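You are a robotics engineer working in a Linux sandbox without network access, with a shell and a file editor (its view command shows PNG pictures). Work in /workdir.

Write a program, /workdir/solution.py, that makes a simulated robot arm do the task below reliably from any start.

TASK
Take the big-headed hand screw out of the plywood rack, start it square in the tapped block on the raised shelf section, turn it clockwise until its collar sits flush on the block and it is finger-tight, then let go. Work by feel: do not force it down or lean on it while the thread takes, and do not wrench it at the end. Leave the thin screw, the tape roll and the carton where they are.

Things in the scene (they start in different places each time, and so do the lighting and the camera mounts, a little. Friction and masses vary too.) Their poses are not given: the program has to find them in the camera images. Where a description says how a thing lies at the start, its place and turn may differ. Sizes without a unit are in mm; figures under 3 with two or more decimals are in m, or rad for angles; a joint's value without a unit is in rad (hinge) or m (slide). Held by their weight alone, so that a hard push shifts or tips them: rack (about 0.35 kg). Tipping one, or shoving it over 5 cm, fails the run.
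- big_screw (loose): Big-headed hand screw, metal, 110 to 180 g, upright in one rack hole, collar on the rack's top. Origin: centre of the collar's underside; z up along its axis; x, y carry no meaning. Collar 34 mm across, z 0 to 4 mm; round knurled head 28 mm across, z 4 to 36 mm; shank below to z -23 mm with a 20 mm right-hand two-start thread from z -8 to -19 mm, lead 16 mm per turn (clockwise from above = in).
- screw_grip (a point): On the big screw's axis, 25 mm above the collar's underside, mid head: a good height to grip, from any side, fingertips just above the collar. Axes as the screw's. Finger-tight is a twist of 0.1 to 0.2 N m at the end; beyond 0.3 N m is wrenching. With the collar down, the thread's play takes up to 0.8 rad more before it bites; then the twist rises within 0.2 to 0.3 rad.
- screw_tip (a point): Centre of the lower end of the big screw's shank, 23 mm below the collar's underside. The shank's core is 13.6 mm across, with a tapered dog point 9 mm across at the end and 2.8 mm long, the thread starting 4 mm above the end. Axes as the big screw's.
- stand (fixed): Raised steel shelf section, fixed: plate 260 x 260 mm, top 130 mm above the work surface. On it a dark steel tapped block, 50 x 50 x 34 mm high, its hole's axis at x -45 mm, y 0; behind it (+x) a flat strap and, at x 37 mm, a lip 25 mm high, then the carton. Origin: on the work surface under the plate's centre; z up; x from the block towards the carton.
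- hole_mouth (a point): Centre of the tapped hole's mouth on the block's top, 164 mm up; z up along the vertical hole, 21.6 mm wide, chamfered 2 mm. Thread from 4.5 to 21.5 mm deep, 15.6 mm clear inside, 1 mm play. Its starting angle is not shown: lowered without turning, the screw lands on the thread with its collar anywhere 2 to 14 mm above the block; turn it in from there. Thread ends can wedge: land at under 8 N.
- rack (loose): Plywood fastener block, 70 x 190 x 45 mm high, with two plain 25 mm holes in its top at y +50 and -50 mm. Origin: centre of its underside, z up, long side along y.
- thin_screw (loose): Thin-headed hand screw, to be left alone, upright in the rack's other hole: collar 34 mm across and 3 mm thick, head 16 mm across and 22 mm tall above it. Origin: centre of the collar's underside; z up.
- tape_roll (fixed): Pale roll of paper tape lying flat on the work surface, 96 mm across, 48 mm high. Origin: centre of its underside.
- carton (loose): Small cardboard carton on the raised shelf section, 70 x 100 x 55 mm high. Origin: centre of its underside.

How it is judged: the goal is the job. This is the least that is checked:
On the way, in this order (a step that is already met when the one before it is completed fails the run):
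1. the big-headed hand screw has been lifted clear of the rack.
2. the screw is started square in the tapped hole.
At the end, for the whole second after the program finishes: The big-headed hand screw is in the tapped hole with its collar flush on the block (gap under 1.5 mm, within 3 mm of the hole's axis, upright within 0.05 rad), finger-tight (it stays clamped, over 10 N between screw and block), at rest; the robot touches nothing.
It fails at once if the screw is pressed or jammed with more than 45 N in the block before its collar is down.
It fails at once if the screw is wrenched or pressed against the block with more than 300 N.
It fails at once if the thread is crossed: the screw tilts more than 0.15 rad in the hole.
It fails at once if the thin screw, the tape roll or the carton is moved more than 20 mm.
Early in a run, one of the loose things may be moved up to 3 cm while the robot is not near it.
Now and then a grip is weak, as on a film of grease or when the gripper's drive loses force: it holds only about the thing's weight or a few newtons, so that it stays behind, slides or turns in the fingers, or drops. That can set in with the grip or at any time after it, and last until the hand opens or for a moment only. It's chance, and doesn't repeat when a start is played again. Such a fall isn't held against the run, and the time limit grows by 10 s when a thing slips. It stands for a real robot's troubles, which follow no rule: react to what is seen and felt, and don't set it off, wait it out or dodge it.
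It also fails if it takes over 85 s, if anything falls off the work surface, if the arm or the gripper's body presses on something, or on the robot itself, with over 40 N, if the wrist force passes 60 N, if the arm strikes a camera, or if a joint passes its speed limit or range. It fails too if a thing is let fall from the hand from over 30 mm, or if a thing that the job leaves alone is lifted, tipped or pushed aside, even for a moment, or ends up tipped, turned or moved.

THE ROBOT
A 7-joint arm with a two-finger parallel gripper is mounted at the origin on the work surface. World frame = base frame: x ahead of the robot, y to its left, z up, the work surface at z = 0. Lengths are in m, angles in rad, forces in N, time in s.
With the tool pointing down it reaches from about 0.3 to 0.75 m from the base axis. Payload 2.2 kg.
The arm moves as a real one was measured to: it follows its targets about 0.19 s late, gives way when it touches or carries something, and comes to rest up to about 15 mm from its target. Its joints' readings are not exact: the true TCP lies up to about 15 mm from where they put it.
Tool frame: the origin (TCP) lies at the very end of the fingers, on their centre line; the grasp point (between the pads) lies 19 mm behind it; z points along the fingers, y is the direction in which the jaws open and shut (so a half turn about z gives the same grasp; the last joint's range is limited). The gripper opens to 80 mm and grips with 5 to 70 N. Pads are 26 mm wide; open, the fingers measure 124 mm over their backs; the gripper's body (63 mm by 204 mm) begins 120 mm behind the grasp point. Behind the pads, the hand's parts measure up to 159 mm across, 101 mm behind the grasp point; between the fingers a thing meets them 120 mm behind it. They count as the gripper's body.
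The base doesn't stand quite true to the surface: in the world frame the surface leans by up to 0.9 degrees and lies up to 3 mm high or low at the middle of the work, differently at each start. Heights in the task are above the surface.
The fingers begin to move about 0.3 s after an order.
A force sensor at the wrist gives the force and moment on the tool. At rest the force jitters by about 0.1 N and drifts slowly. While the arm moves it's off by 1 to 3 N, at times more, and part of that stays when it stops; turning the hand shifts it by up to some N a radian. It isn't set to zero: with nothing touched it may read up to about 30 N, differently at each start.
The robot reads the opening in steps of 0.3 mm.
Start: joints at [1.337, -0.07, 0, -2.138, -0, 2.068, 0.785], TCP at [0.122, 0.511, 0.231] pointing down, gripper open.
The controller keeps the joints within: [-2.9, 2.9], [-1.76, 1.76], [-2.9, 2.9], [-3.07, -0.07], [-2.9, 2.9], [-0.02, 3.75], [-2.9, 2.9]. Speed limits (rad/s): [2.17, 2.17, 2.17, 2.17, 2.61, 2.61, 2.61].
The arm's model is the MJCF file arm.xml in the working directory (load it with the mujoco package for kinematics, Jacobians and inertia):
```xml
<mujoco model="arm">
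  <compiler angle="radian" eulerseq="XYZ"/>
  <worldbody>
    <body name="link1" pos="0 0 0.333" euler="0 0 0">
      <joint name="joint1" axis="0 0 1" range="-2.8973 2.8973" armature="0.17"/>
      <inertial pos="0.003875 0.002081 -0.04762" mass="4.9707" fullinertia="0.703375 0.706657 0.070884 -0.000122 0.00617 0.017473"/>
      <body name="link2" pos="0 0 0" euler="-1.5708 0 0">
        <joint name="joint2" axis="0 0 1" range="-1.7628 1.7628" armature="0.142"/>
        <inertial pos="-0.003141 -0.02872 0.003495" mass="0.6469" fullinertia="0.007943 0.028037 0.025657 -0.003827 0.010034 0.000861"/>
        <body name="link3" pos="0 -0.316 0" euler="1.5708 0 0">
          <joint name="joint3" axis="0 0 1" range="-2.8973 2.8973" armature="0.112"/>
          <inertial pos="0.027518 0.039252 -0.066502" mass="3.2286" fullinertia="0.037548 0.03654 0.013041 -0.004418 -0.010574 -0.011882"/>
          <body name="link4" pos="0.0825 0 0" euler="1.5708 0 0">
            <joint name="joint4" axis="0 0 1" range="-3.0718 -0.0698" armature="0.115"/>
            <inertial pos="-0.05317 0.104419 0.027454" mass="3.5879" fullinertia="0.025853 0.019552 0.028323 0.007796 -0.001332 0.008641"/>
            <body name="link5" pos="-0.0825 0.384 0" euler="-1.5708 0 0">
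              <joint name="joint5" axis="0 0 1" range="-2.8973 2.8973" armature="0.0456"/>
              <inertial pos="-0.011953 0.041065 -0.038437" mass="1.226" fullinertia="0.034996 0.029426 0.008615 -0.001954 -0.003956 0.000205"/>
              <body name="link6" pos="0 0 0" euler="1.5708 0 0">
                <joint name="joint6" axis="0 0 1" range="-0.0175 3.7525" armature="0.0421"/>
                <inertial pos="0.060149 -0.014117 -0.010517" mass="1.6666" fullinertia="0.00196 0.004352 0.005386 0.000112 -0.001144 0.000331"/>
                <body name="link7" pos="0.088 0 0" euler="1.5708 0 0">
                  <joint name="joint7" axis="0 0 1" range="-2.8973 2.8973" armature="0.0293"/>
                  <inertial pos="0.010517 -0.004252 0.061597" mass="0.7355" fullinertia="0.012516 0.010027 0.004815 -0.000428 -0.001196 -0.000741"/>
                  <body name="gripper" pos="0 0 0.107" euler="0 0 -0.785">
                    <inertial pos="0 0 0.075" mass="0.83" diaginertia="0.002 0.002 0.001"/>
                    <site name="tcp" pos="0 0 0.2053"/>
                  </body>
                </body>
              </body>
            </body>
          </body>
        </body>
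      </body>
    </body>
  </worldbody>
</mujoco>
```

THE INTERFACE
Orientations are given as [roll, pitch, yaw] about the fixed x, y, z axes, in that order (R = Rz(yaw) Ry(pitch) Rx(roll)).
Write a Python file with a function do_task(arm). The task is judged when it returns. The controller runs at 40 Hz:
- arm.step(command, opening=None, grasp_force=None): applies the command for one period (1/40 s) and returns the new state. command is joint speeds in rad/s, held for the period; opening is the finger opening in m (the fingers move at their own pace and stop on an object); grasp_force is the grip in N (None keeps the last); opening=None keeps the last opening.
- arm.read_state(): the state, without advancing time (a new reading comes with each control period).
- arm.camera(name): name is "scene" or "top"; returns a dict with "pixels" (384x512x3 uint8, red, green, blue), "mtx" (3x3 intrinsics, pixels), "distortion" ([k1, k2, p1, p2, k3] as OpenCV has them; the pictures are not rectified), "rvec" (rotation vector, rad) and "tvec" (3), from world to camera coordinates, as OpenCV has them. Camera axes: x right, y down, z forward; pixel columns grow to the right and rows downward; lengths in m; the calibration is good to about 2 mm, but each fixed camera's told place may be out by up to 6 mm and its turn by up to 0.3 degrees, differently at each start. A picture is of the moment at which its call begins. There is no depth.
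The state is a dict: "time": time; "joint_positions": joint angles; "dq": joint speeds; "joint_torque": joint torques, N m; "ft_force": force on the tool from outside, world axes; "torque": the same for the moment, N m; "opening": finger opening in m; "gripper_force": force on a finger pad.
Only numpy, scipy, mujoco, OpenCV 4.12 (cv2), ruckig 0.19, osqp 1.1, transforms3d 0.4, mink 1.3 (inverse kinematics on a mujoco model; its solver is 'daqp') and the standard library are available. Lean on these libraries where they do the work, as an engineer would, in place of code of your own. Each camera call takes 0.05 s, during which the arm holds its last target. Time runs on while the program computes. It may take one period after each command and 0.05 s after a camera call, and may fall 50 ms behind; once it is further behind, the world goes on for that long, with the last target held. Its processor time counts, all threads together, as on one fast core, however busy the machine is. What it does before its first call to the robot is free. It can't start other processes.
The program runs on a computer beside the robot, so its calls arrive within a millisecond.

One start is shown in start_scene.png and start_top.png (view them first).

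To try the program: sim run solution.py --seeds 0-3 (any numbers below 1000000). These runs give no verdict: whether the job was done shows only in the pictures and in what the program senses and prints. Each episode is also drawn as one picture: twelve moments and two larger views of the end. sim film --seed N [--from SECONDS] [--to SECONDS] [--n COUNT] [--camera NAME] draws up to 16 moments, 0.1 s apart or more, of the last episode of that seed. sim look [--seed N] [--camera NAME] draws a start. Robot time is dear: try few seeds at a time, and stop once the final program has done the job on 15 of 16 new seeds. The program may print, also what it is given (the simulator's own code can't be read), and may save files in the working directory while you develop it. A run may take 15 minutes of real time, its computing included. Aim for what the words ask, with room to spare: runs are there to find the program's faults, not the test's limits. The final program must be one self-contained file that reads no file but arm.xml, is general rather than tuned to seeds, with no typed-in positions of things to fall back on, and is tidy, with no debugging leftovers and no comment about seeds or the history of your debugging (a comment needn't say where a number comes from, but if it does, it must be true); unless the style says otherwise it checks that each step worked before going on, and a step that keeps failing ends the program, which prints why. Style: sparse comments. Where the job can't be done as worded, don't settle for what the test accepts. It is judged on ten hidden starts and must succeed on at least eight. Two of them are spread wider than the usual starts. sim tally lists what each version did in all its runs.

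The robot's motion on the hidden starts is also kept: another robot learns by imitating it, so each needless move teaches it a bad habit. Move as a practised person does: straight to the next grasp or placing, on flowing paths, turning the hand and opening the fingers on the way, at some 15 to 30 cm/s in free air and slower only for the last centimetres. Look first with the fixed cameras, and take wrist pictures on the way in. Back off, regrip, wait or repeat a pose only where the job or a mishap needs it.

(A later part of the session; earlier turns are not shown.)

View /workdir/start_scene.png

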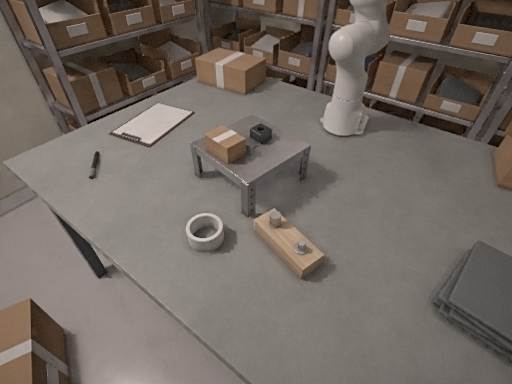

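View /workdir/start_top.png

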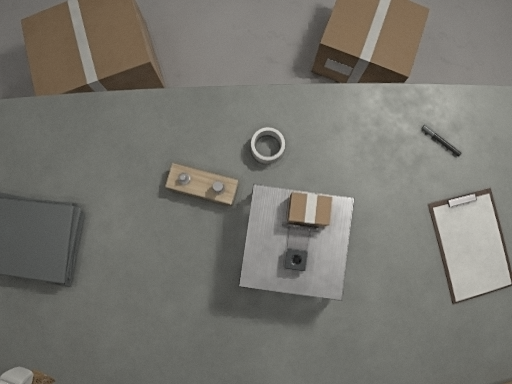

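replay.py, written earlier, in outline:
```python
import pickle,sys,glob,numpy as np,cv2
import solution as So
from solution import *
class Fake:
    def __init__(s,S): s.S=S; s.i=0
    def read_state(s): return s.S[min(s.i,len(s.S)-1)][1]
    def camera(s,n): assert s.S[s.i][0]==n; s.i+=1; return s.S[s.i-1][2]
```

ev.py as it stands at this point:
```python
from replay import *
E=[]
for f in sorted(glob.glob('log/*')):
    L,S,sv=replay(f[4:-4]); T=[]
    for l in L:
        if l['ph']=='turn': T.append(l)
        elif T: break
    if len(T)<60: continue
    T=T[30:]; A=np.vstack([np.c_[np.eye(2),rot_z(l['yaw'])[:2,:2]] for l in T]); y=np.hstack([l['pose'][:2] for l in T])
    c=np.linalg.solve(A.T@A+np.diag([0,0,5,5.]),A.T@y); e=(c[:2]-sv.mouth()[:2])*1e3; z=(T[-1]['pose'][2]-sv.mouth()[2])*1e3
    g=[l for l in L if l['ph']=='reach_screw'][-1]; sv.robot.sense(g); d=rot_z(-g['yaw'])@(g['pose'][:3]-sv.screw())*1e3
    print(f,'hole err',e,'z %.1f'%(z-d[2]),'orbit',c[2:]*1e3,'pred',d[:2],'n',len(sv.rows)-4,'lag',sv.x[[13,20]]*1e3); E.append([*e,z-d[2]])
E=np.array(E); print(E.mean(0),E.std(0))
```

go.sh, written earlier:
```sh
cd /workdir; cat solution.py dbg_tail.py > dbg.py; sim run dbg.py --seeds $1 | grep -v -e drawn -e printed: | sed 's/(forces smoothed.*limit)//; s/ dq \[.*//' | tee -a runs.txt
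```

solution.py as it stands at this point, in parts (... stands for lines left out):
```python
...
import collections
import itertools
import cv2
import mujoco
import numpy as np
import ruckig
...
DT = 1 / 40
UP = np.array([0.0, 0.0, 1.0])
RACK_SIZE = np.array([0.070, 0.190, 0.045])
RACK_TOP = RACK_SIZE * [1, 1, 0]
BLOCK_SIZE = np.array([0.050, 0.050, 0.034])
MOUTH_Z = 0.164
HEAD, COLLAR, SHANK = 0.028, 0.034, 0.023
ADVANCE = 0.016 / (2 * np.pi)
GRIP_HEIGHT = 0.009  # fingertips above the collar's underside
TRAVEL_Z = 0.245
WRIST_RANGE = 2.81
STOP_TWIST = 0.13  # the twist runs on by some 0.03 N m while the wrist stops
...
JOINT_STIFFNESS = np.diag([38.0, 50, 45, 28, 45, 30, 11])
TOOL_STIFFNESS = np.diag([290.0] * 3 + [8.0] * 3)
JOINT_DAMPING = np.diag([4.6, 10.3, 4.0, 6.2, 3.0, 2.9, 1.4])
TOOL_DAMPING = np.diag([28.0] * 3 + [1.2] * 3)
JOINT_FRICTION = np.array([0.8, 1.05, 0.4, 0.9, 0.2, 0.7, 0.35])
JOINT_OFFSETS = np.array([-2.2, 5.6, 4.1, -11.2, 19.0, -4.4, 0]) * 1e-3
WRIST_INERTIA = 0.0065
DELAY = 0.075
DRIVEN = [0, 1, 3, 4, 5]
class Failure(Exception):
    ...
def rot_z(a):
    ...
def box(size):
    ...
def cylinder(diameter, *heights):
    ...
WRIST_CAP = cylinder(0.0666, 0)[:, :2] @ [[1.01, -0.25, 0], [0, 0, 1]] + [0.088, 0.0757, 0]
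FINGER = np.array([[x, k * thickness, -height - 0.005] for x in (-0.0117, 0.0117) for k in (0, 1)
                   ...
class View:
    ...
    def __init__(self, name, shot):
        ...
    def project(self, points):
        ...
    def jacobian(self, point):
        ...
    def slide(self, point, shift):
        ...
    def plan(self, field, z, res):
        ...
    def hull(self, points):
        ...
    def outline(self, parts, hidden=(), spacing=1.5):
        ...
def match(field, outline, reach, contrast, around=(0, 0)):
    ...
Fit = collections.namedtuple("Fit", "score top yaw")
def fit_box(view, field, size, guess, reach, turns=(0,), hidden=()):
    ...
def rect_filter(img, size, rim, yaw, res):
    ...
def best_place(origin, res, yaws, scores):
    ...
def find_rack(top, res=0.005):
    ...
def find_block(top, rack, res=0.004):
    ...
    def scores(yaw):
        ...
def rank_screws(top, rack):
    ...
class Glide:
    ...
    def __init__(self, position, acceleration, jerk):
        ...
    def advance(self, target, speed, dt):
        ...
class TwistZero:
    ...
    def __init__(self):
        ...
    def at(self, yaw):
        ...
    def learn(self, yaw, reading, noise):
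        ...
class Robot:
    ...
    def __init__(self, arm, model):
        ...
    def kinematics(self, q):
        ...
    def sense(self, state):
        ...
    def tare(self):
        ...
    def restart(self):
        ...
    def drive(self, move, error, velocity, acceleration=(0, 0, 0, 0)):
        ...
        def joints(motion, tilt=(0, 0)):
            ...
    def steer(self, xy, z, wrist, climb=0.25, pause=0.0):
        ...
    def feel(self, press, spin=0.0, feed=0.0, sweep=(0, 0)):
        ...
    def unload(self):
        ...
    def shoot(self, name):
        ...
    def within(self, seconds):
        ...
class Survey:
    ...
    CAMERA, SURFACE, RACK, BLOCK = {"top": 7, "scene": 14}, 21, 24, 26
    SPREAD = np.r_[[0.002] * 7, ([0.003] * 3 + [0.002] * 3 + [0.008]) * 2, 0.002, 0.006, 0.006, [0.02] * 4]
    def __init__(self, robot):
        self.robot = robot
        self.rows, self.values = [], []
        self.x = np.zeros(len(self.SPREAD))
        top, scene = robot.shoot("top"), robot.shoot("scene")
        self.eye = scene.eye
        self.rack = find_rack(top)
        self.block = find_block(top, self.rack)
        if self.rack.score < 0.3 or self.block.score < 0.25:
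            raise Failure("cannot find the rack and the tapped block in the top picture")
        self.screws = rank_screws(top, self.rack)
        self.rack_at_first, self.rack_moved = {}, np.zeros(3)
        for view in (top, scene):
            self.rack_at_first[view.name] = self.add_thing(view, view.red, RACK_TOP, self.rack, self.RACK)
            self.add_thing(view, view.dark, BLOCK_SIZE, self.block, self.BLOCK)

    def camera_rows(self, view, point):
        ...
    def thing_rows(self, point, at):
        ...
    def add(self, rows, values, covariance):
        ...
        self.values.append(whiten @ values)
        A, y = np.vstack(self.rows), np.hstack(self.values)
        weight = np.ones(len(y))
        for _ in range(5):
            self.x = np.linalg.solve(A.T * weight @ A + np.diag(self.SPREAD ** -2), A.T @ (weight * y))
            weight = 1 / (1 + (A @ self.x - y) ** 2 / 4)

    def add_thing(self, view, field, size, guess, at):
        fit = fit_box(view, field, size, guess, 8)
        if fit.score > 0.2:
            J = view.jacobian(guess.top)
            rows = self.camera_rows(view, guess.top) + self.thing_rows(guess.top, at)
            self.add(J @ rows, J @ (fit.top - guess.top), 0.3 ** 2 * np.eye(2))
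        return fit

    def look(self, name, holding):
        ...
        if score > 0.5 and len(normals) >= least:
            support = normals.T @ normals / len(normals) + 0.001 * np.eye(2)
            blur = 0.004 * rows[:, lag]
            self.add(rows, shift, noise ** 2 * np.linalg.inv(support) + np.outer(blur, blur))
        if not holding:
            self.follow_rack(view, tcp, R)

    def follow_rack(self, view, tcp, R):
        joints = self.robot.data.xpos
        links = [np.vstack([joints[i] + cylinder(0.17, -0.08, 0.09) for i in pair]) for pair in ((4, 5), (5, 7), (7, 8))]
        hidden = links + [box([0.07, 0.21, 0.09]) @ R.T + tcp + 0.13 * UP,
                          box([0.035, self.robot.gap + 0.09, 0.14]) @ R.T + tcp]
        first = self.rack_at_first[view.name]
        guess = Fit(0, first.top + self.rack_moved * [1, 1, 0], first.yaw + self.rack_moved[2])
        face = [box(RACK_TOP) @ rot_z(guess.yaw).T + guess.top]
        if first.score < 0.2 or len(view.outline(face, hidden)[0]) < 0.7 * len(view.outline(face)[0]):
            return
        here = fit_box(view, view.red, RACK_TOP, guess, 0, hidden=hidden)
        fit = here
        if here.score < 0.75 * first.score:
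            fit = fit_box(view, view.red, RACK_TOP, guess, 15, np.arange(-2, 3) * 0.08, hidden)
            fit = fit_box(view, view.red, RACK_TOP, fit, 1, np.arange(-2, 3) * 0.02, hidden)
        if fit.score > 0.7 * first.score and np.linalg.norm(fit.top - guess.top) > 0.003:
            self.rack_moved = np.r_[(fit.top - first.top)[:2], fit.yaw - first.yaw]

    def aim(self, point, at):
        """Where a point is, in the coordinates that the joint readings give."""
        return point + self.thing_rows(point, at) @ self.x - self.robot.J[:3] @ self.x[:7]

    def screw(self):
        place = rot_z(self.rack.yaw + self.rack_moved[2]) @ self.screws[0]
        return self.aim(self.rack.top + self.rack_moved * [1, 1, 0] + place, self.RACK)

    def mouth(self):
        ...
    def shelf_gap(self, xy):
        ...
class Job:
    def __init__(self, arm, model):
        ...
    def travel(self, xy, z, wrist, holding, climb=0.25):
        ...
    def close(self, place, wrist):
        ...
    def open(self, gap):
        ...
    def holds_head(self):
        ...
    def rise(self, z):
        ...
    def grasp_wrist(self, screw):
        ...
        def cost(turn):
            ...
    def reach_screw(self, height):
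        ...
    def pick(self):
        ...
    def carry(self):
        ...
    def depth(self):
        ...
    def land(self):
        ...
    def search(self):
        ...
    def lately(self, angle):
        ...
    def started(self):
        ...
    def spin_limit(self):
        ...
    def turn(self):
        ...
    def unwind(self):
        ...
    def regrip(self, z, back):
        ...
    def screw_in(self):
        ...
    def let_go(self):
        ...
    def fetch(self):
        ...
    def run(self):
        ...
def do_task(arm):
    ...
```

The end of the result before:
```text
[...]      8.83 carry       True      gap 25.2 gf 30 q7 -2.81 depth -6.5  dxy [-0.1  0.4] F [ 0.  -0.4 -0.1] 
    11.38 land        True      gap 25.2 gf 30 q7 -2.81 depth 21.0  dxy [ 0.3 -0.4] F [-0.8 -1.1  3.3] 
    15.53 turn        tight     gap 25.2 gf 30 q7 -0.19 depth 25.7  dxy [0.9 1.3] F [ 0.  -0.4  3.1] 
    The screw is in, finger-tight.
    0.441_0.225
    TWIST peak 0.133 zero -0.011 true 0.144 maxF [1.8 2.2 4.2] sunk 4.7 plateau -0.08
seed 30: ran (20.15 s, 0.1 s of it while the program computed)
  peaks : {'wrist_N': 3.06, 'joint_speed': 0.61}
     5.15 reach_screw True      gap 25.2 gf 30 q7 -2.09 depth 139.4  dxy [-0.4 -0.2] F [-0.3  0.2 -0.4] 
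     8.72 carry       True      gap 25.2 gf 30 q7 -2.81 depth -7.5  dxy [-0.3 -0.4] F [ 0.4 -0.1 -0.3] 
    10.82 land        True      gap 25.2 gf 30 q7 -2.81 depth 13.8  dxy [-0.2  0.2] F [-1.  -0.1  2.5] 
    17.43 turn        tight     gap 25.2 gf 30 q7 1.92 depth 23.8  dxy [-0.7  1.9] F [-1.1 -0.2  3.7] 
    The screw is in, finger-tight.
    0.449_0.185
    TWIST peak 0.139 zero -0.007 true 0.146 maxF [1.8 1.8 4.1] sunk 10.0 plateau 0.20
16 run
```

```bash
cd /workdir; cat > mv.py <<'E'
from replay import *
import time
rng=np.random.default_rng(0); T=[]
for f in sorted(glob.glob('log/*')):
    L,S=pickle.load(open(f,'rb')); a=Fake(S); rb=Robot(a,model); sv=Survey(rb)
    d=cv2.absdiff(S[1][2]['pixels'],S[-2][2]['pixels']); T.append(d[80:330,110:430,::-1]*2)
    ang=rng.uniform(0,7); mv=np.r_[np.cos(ang),np.sin(ang),0]*rng.uniform(.008,.03); dy=rng.uniform(-.15,.15); t0=rng.uniform(.3,2); mx=0; S2=list(S[:2])
    for n,st,sh,ph in S[2:]:
        if ph!='reach_screw': break
        near=np.linalg.norm(min(L,key=lambda l:abs(l['time']-st['time']))['pose'][:2]-sv.rack.top[:2])<.2
        if near and t0>st['time']: t0=st['time']-.4
    for n,st,sh,ph in S[2:]:
        if ph!='reach_screw': break
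        if st['time']>t0:
            v=View(n,sh); r=sv.rack_at_first[n]; c=box(RACK_TOP)[[0,2,4,6]]; im0=S[n=='scene'][2]['pixels']
            H=cv2.getPerspectiveTransform(v.project(c@rot_z(r.yaw).T+r.top).astype('f4'),v.project(c@rot_z(r.yaw+dy).T+r.top+mv).astype('f4'))
            m=np.zeros((384,512),'u1'); cv2.fillConvexPoly(m,v.hull(box(RACK_SIZE+[.012,.012,0])@rot_z(r.yaw).T+r.top).astype('i4'),255)
            arm=cv2.absdiff(sh['pixels'],im0).max(2)>35
            im=cv2.inpaint(im0,m,3,cv2.INPAINT_TELEA); w=cv2.warpPerspective(m,H,(512,384))>0; im[w]=cv2.warpPerspective(im0,H,(512,384),flags=cv2.INTER_CUBIC)[w]; im[arm]=sh['pixels'][arm]; sh=dict(sh,pixels=im)
        S2.append((n,st,sh,ph))
    a.S=S2
    for n,st,sh,ph in S2[2:]:
        rb.sense(st); t=time.time(); sv.look(n,False); mx=max(mx,time.time()-t)
    print(f,(sv.rack_moved-np.r_[mv[:2],dy])*1e3,'%.0f ms'%(mx*1e3))
T+=[T[0]*0]*(-len(T)%6); cv2.imwrite('m.png',np.vstack([np.hstack(T[i:i+6]) for i in range(0,len(T),6)]))
E
python mv.py
```

View /workdir/m.png

```text
log/0.381_-0.179.pkl [ 0.1  0.2 -2.3] 25 ms
log/0.384_-0.197.pkl [-0.2 -0.   8. ] 21 ms
log/0.390_-0.260.pkl [ 0.1 -0.3  5.2] 20 ms
log/0.399_0.227.pkl [-0.  -0.1 -8.9] 22 ms
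log/0.413_-0.315.pkl [-0.2  0.   0.1] 26 ms
log/0.441_0.225.pkl [  0.4   3.5 -51.2] 4 ms
log/0.449_0.185.pkl [-0.5 -0.7 -9.2] 16 ms
log/0.457_0.276.pkl [0.  0.2 3.5] 24 ms
log/0.466_0.245.pkl [-0.  -0.1 -7.6] 18 ms
log/0.469_0.075.pkl [  0.    0.2 -10.2] 21 ms
log/0.470_-0.153.pkl [ 0.   0.1 -8.3] 25 ms
log/0.471_-0.185.pkl [-0.1 -0.2  1.9] 23 ms
log/0.475_-0.300.pkl [-0.3 -0.2 13.9] 23 ms
log/0.483_0.306.pkl [ 0.2 -0.1 49.2] 21 ms
log/0.484_0.158.pkl [-0.1  0.2  0.8] 22 ms
log/0.487_-0.107.pkl [0.1 0.1 2.8] 26 ms
log/0.487_-0.260.pkl [-0.1  0.1 10.1] 27 ms
log/0.499_-0.090.pkl [ 0.1 -0.   1.3] 24 ms
log/0.508_-0.218.pkl [-0.2 -0.1  0. ] 24 ms
log/0.524_0.151.pkl [-0.9 -3.   5.3] 22 ms
log/0.525_-0.080.pkl [-0.5 -0.2 -8.8] 24 ms
log/0.537_0.246.pkl [ 0.  -0.  -3.3] 19 ms
log/0.545_-0.113.pkl [ 0.2 -0.1 11.8] 26 ms
log/0.554_0.210.pkl [-0.1  0.6 -4.4] 18 ms
log/0.562_-0.224.pkl [-0.1  0.   3. ] 26 ms
log/0.563_0.150.pkl [ 0.3 -2.3  9.4] 21 ms
log/0.564_0.196.pkl [ 30.6  64.1 -22.8] 19 ms
log/0.569_-0.142.pkl [-0.2 -0.4  5.7] 23 ms
log/0.584_0.243.pkl [-0.1 -0.7  2.6] 18 ms
log/0.602_0.217.pkl [ 0.3  0.3 -2.4] 24 ms
log/0.635_0.246.pkl [0.3 0.1 0.2] 20 ms
```

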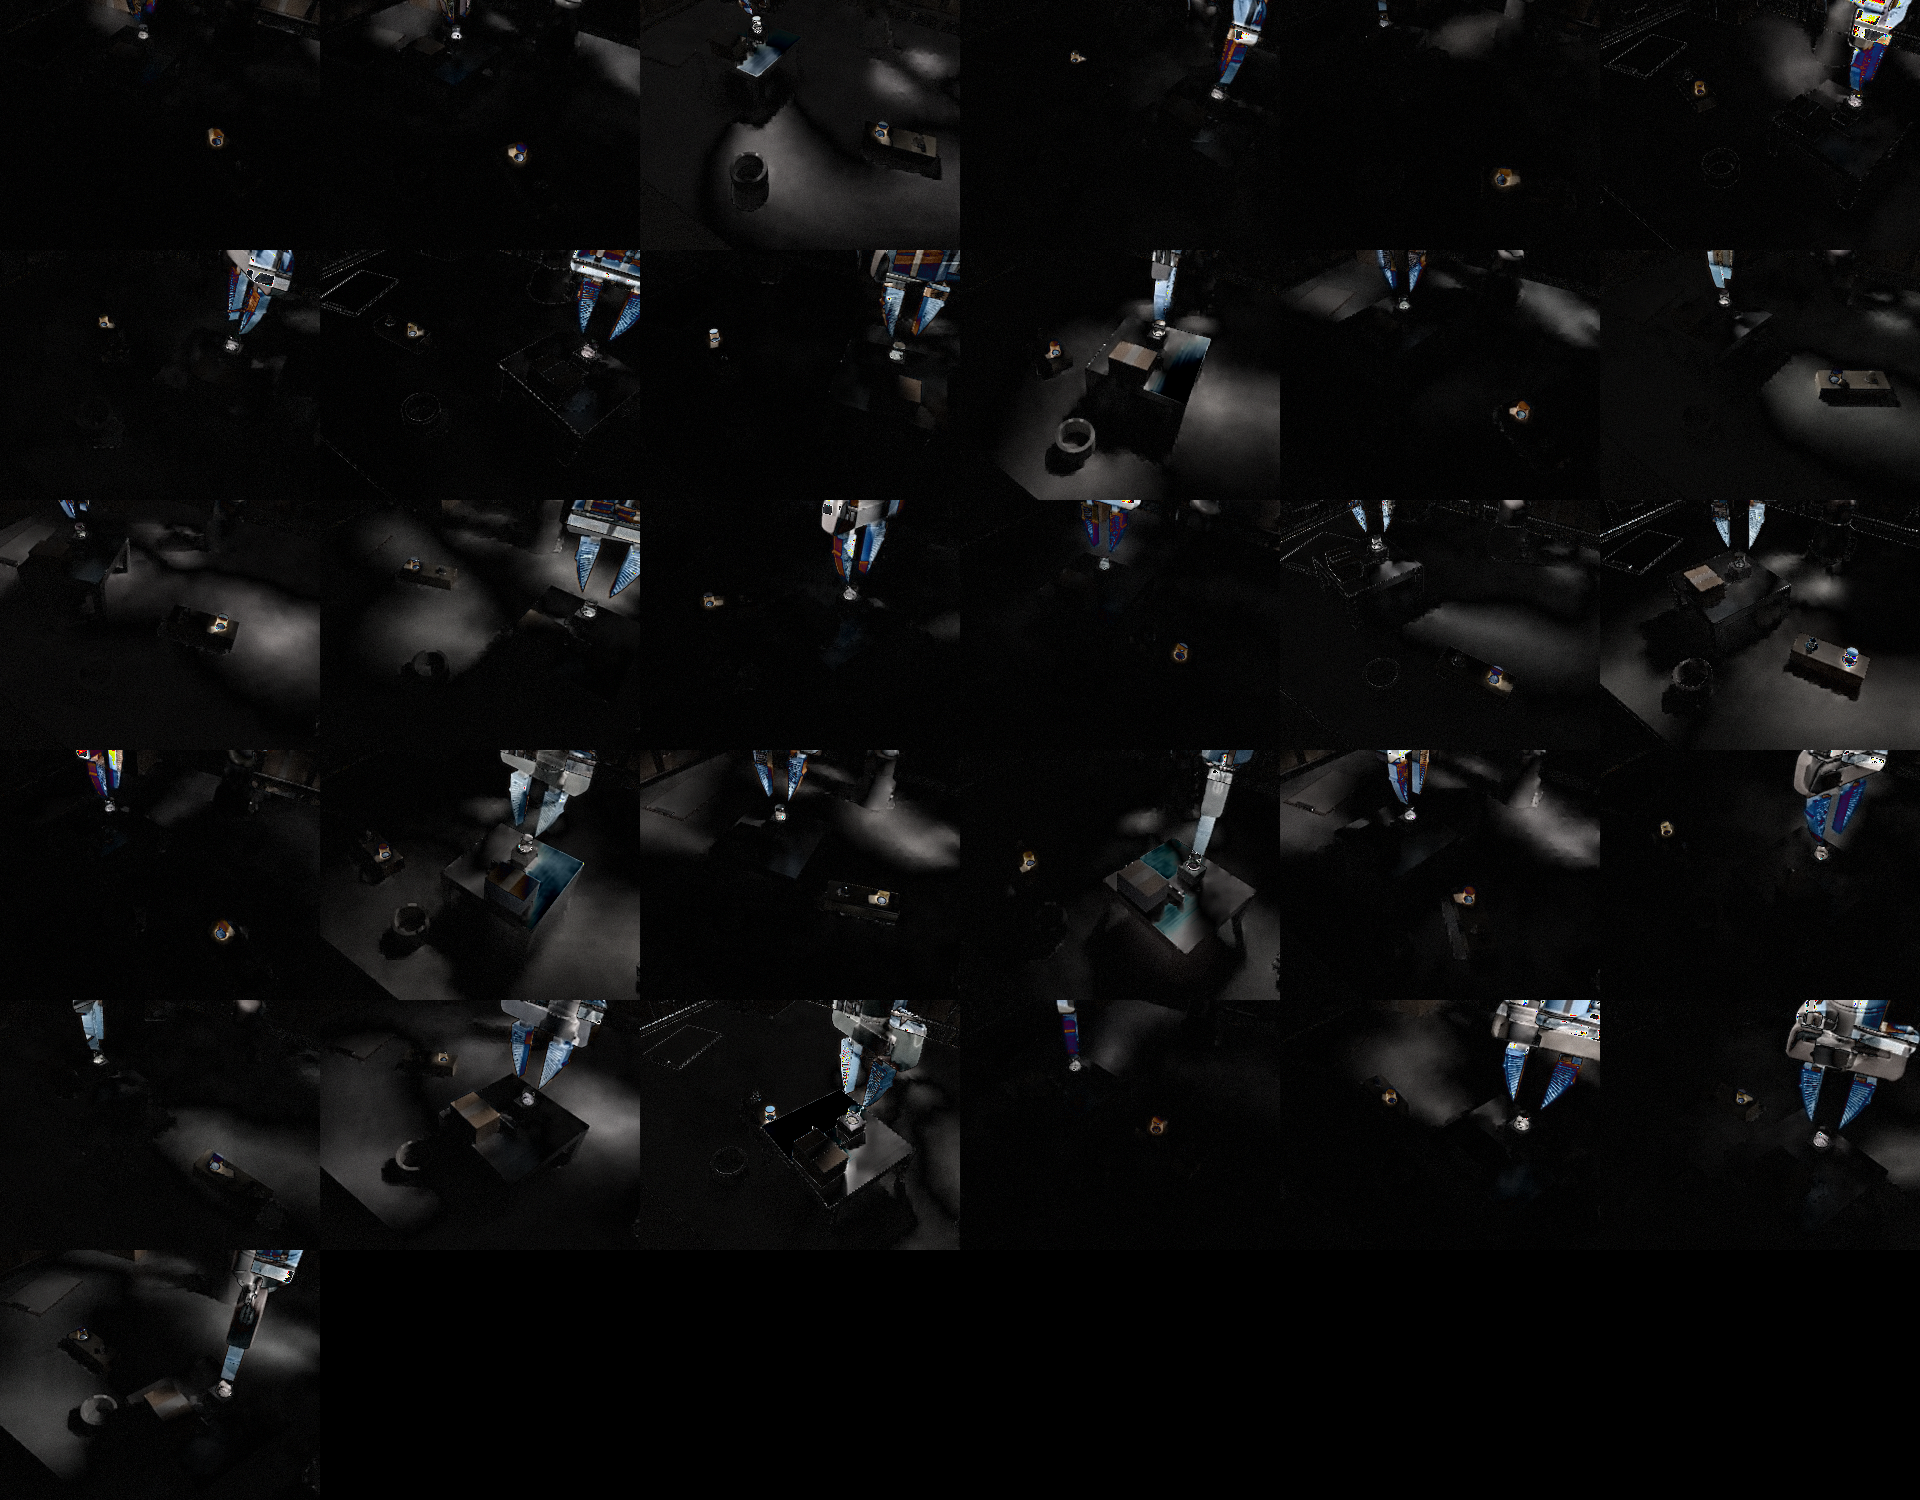

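```bash
cd /workdir; python - <<'E'
s=open('solution.py').read()
s=s.replace('''        self.rack_at_first, self.rack_moved = {}, np.zeros(3)
''','''        self.shelf = [(box(size) + top) @ rot_z(self.block.yaw).T + self.block.top for size, top in (
            ([0.27, 0.27, 0.02], [0.045, 0, -0.034]), ([0.08, 0.19, 0.055], [0.13, 0, 0.021]))]
        self.rack_at_first, self.rack_moved = {}, np.zeros(3)
'''.replace("size, top in","size, at in").replace("box(size) + top","box(size) + at"))
s=s.replace("RACK_TOP, self.rack, self.RACK)","RACK_TOP, self.rack, self.RACK, self.shelf)")
s=s.replace('''guess, at):
        fit = fit_box(view, field, size, guess, 8)''','''guess, at, hidden=()):
        fit = fit_box(view, field, size, guess, 8, hidden=hidden)''')
a=s.index("    def follow_rack"); b=s.index("    def aim")
s=s[:a]+'''    def follow_rack(self, view, tcp, R):
        """Notice it if the rack has been moved since the first pictures."""
        joints = self.robot.data.xpos
        hidden = self.shelf + [box([0.07, 0.21, 0.09]) @ R.T + tcp + 0.13 * UP,
                               box([0.035, self.robot.gap + 0.09, 0.14]) @ R.T + tcp]
        hidden += [np.vstack([joints[i] + cylinder(0.17, -0.08, 0.09) for i in link])
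                   for link in ((4, 5), (5, 7), (7, 8))]
        first = self.rack_at_first[view.name]
        guess = Fit(0, first.top + self.rack_moved * [1, 1, 0], first.yaw + self.rack_moved[2])
        face = [box(RACK_TOP) @ rot_z(guess.yaw).T + guess.top]
        if first.score < 0.3 or len(view.outline(face, hidden)[0]) < 0.7 * len(view.outline(face)[0]):
            return
        fit = fit_box(view, view.red, RACK_TOP, guess, 0, hidden=hidden)
        if fit.score < 0.75 * first.score:
            fit = fit_box(view, view.red, RACK_TOP, guess, 15, np.arange(-2, 3) * 0.08, hidden)
        changed = np.linalg.norm(fit.top - guess.top) > 0.003
        if changed:
            fit = fit_box(view, view.red, RACK_TOP, fit, 1, np.arange(-2, 3) * 0.02, hidden)
        if changed and fit.score > 0.75 * first.score and np.linalg.norm(fit.top - first.top) < 0.04:
            self.rack_moved = np.r_[(fit.top - first.top)[:2], fit.yaw - first.yaw]

'''+s[b:]
open('solution.py','w').write(s)
E
python mv.py | sort -k2 | awk '{print}' | grep -E '[ \[-]([1-9][0-9]*\.[0-9]) +-?[0-9.]+\]|0.564_0.196'; python ev.py | tail -1; sh go.sh 31-46 | grep -v -e reach_screw.True -e "carry       True" -e "land        True" -e "finger-tight"
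```

```text
log/0.524_0.151.pkl [ -0.5  -3.6 -14.7] 24 ms
log/0.563_0.150.pkl [ 0.3 -2.3  9.4] 20 ms
log/0.564_0.196.pkl [ 0.5 -0.1 -2.8] 26 ms
[ 0.3  0.1 -0.9] [0.7 0.8 1.6]
seed 31: ran (17.02 s, 0.12 s of it while the program computed)
  peaks : {'wrist_N': 4.09, 'joint_speed': 0.61}
    14.39 turn        tight     gap 25.2 gf 30 q7 1.00 depth 23.5  dxy [-2.5 -0.5] F [ 1.2 -0.5  3. ] 
    0.418_-0.179
    TWIST peak 0.138 zero -0.009 true 0.147 maxF [2.4 1.8 5.3] sunk 7.9 plateau 0.09
seed 32: ran (16.82 s, 0.09 s of it while the program computed)
  peaks : {'wrist_N': 4.05, 'joint_speed': 0.6}
    14.12 turn        tight     gap 25.2 gf 30 q7 0.51 depth 23.4  dxy [ 1.  -0.5] F [ 1.1 -1.   2.6] 
    0.521_-0.267
    TWIST peak 0.171 zero -0.011 true 0.182 maxF [3.2 1.7 4.7] sunk 6.3 plateau 0.03
seed 33: ran (15.93 s, 0.11 s of it while the program computed)
  peaks : {'wrist_N': 7.36, 'joint_speed': 0.61}
    13.28 turn        tight     gap 25.2 gf 30 q7 0.33 depth 20.0  dxy [0.3 0.5] F [0.  0.5 3.3] 
    0.434_-0.128
    TWIST peak 0.136 zero -0.017 true 0.153 maxF [3.3 1.8 6.9] sunk 6.1 plateau 0.05
seed 34: ran (21.39 s, 0.12 s of it while the program computed)
  peaks : {'wrist_N': 3.42, 'joint_speed': 0.61}
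     5.27 carry       False     gap 17.2 gf 0 q7 -1.98 depth 114.2  dxy [ 3.2 -1.4] F [-0.1 -0.4 -1.1] 
    The screw slipped out of the fingers.
    18.72 turn        tight     gap 23.9 gf 30 q7 1.81 depth 23.5  dxy [1.1 0.2] F [-0.7  0.   4. ] 
    0.484_0.097
    TWIST peak 0.153 zero -0.012 true 0.166 maxF [1.4 1.8 5.2] sunk 9.4 plateau 0.04
    WEAK 4.9417 5.2667 12
seed 35: ran (18.78 s, 0.11 s of it while the program computed)
  peaks : {'wrist_N': 3.34, 'joint_speed': 0.6}
    16.01 turn        tight     gap 25.2 gf 30 q7 2.56 depth 25.3  dxy [-0.3 -1.7] F [ 1.1 -0.3  3.4] 
    0.567_-0.313
    TWIST peak 0.146 zero -0.009 true 0.155 maxF [2.3 1.6 4.4] sunk 11.4 plateau 0.12
seed 36: ran (18.36 s, 0.11 s of it while the program computed)
  peaks : {'wrist_N': 3.23, 'joint_speed': 0.61}
    15.66 turn        tight     gap 25.2 gf 30 q7 1.26 depth 23.0  dxy [ 0.5 -0.1] F [-0.4  0.8  3.3] 
    0.459_0.115
    TWIST peak 0.143 zero -0.011 true 0.153 maxF [2.3 1.6 4.7] sunk 8.4 plateau 0.12
seed 37: ran (16.91 s, 0.11 s of it while the program computed)
  peaks : {'wrist_N': 3.8, 'joint_speed': 0.61}
    14.21 turn        tight     gap 25.2 gf 30 q7 0.93 depth 21.4  dxy [ 2.5 -0.9] F [-0.5 -0.4  3.7] 
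    0.443_-0.138
    TWIST peak 0.135 zero -0.010 true 0.145 maxF [1.5 2.7 4.5] sunk 7.5 plateau 0.12
seed 38: ran (19.21 s, 0.11 s of it while the program computed)
  peaks : {'wrist_N': 4.13, 'joint_speed': 0.61}
    16.48 turn        tight     gap 25.2 gf 30 q7 0.86 depth 25.4  dxy [ 0.3 -1.1] F [-0.5 -0.3  3.2] 
    0.567_0.132
    TWIST peak 0.132 zero -0.004 true 0.136 maxF [1.6 1.5 4.8] sunk 7.3 plateau 0.07
seed 39: ran (17.86 s, 0.11 s of it while the program computed)
  peaks : {'wrist_N': 3.88, 'joint_speed': 0.62}
    15.18 turn        tight     gap 25.2 gf 30 q7 0.68 depth 27.5  dxy [-1.3  0.6] F [ 1.  -0.5  2.6] 
    0.493_-0.257
    TWIST peak 0.140 zero -0.008 true 0.148 maxF [2.3 2.2 4.7] sunk 6.9 plateau 0.02
seed 40: ran (17.11 s, 0.11 s of it while the program computed)
  peaks : {'wrist_N': 3.68, 'joint_speed': 0.61}
    14.46 turn        tight     gap 25.2 gf 30 q7 0.94 depth 19.7  dxy [1.7 1.1] F [-0.2  0.2  3. ] 
    0.478_-0.160
    TWIST peak 0.137 zero -0.011 true 0.148 maxF [2.1 2.1 4.1] sunk 7.7 plateau 0.08
seed 41: ran (19.0 s, 0.12 s of it while the program computed)
  peaks : {'wrist_N': 3.51, 'joint_speed': 0.6}
    16.20 turn        tight     gap 25.2 gf 30 q7 1.36 depth 24.9  dxy [-0.4 -0.8] F [0.5 0.2 3. ] 
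    0.619_0.128
    TWIST peak 0.141 zero -0.003 true 0.144 maxF [1.7 1.5 3.9] sunk 8.4 plateau 0.14
seed 42: ran (18.44 s, 0.12 s of it while the program computed)
  peaks : {'wrist_N': 3.25, 'joint_speed': 0.61}
    15.77 turn        tight     gap 25.2 gf 30 q7 1.09 depth 21.2  dxy [ 1.1 -0. ] F [-0.9 -1.   2.8] 
    0.439_0.232
    TWIST peak 0.151 zero -0.018 true 0.169 maxF [1.6 1.8 4.5] sunk 7.6 plateau 0.06
seed 43: ran (19.82 s, 0.12 s of it while the program computed)
  peaks : {'wrist_N': 3.61, 'joint_speed': 0.61}
    17.14 turn        tight     gap 25.2 gf 30 q7 1.05 depth 26.9  dxy [-0.3  0.1] F [-0.8 -0.8  4. ] 
    0.462_0.176
    TWIST peak 0.140 zero -0.013 true 0.154 maxF [2.1 1.5 4.6] sunk 7.8 plateau 0.10
seed 44: ran (19.82 s, 0.12 s of it while the program computed)
  peaks : {'wrist_N': 3.45, 'joint_speed': 0.61}
    17.10 turn        tight     gap 25.2 gf 30 q7 1.94 depth 25.1  dxy [-0.9 -0.3] F [-0.7 -0.4  3.6] 
    0.544_0.161
    TWIST peak 0.142 zero -0.003 true 0.145 maxF [2.5 1.4 4.9] sunk 9.7 plateau 0.26
seed 45: ran (19.02 s, 0.12 s of it while the program computed)
  peaks : {'wrist_N': 3.26, 'joint_speed': 0.61}
    16.30 turn        tight     gap 25.2 gf 30 q7 0.66 depth 26.2  dxy [-1.8 -1.1] F [-0.5  0.3  4. ] 
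    0.581_0.111
    TWIST peak 0.154 zero -0.006 true 0.160 maxF [1.7 2.2 4.5] sunk 6.9 plateau -0.03
seed 46: ran (20.63 s, 0.11 s of it while the program computed)
  peaks : {'wrist_N': 3.28, 'joint_speed': 0.61}
    17.91 turn        tight     gap 25.2 gf 30 q7 2.05 depth 28.8  dxy [-2.9  1.1] F [0.2 0.4 3.2] 
    0.570_0.263
    TWIST peak 0.133 zero -0.006 true 0.138 maxF [2.3 2.1 4.2] sunk 13.4 plateau 0.16
16 run
```

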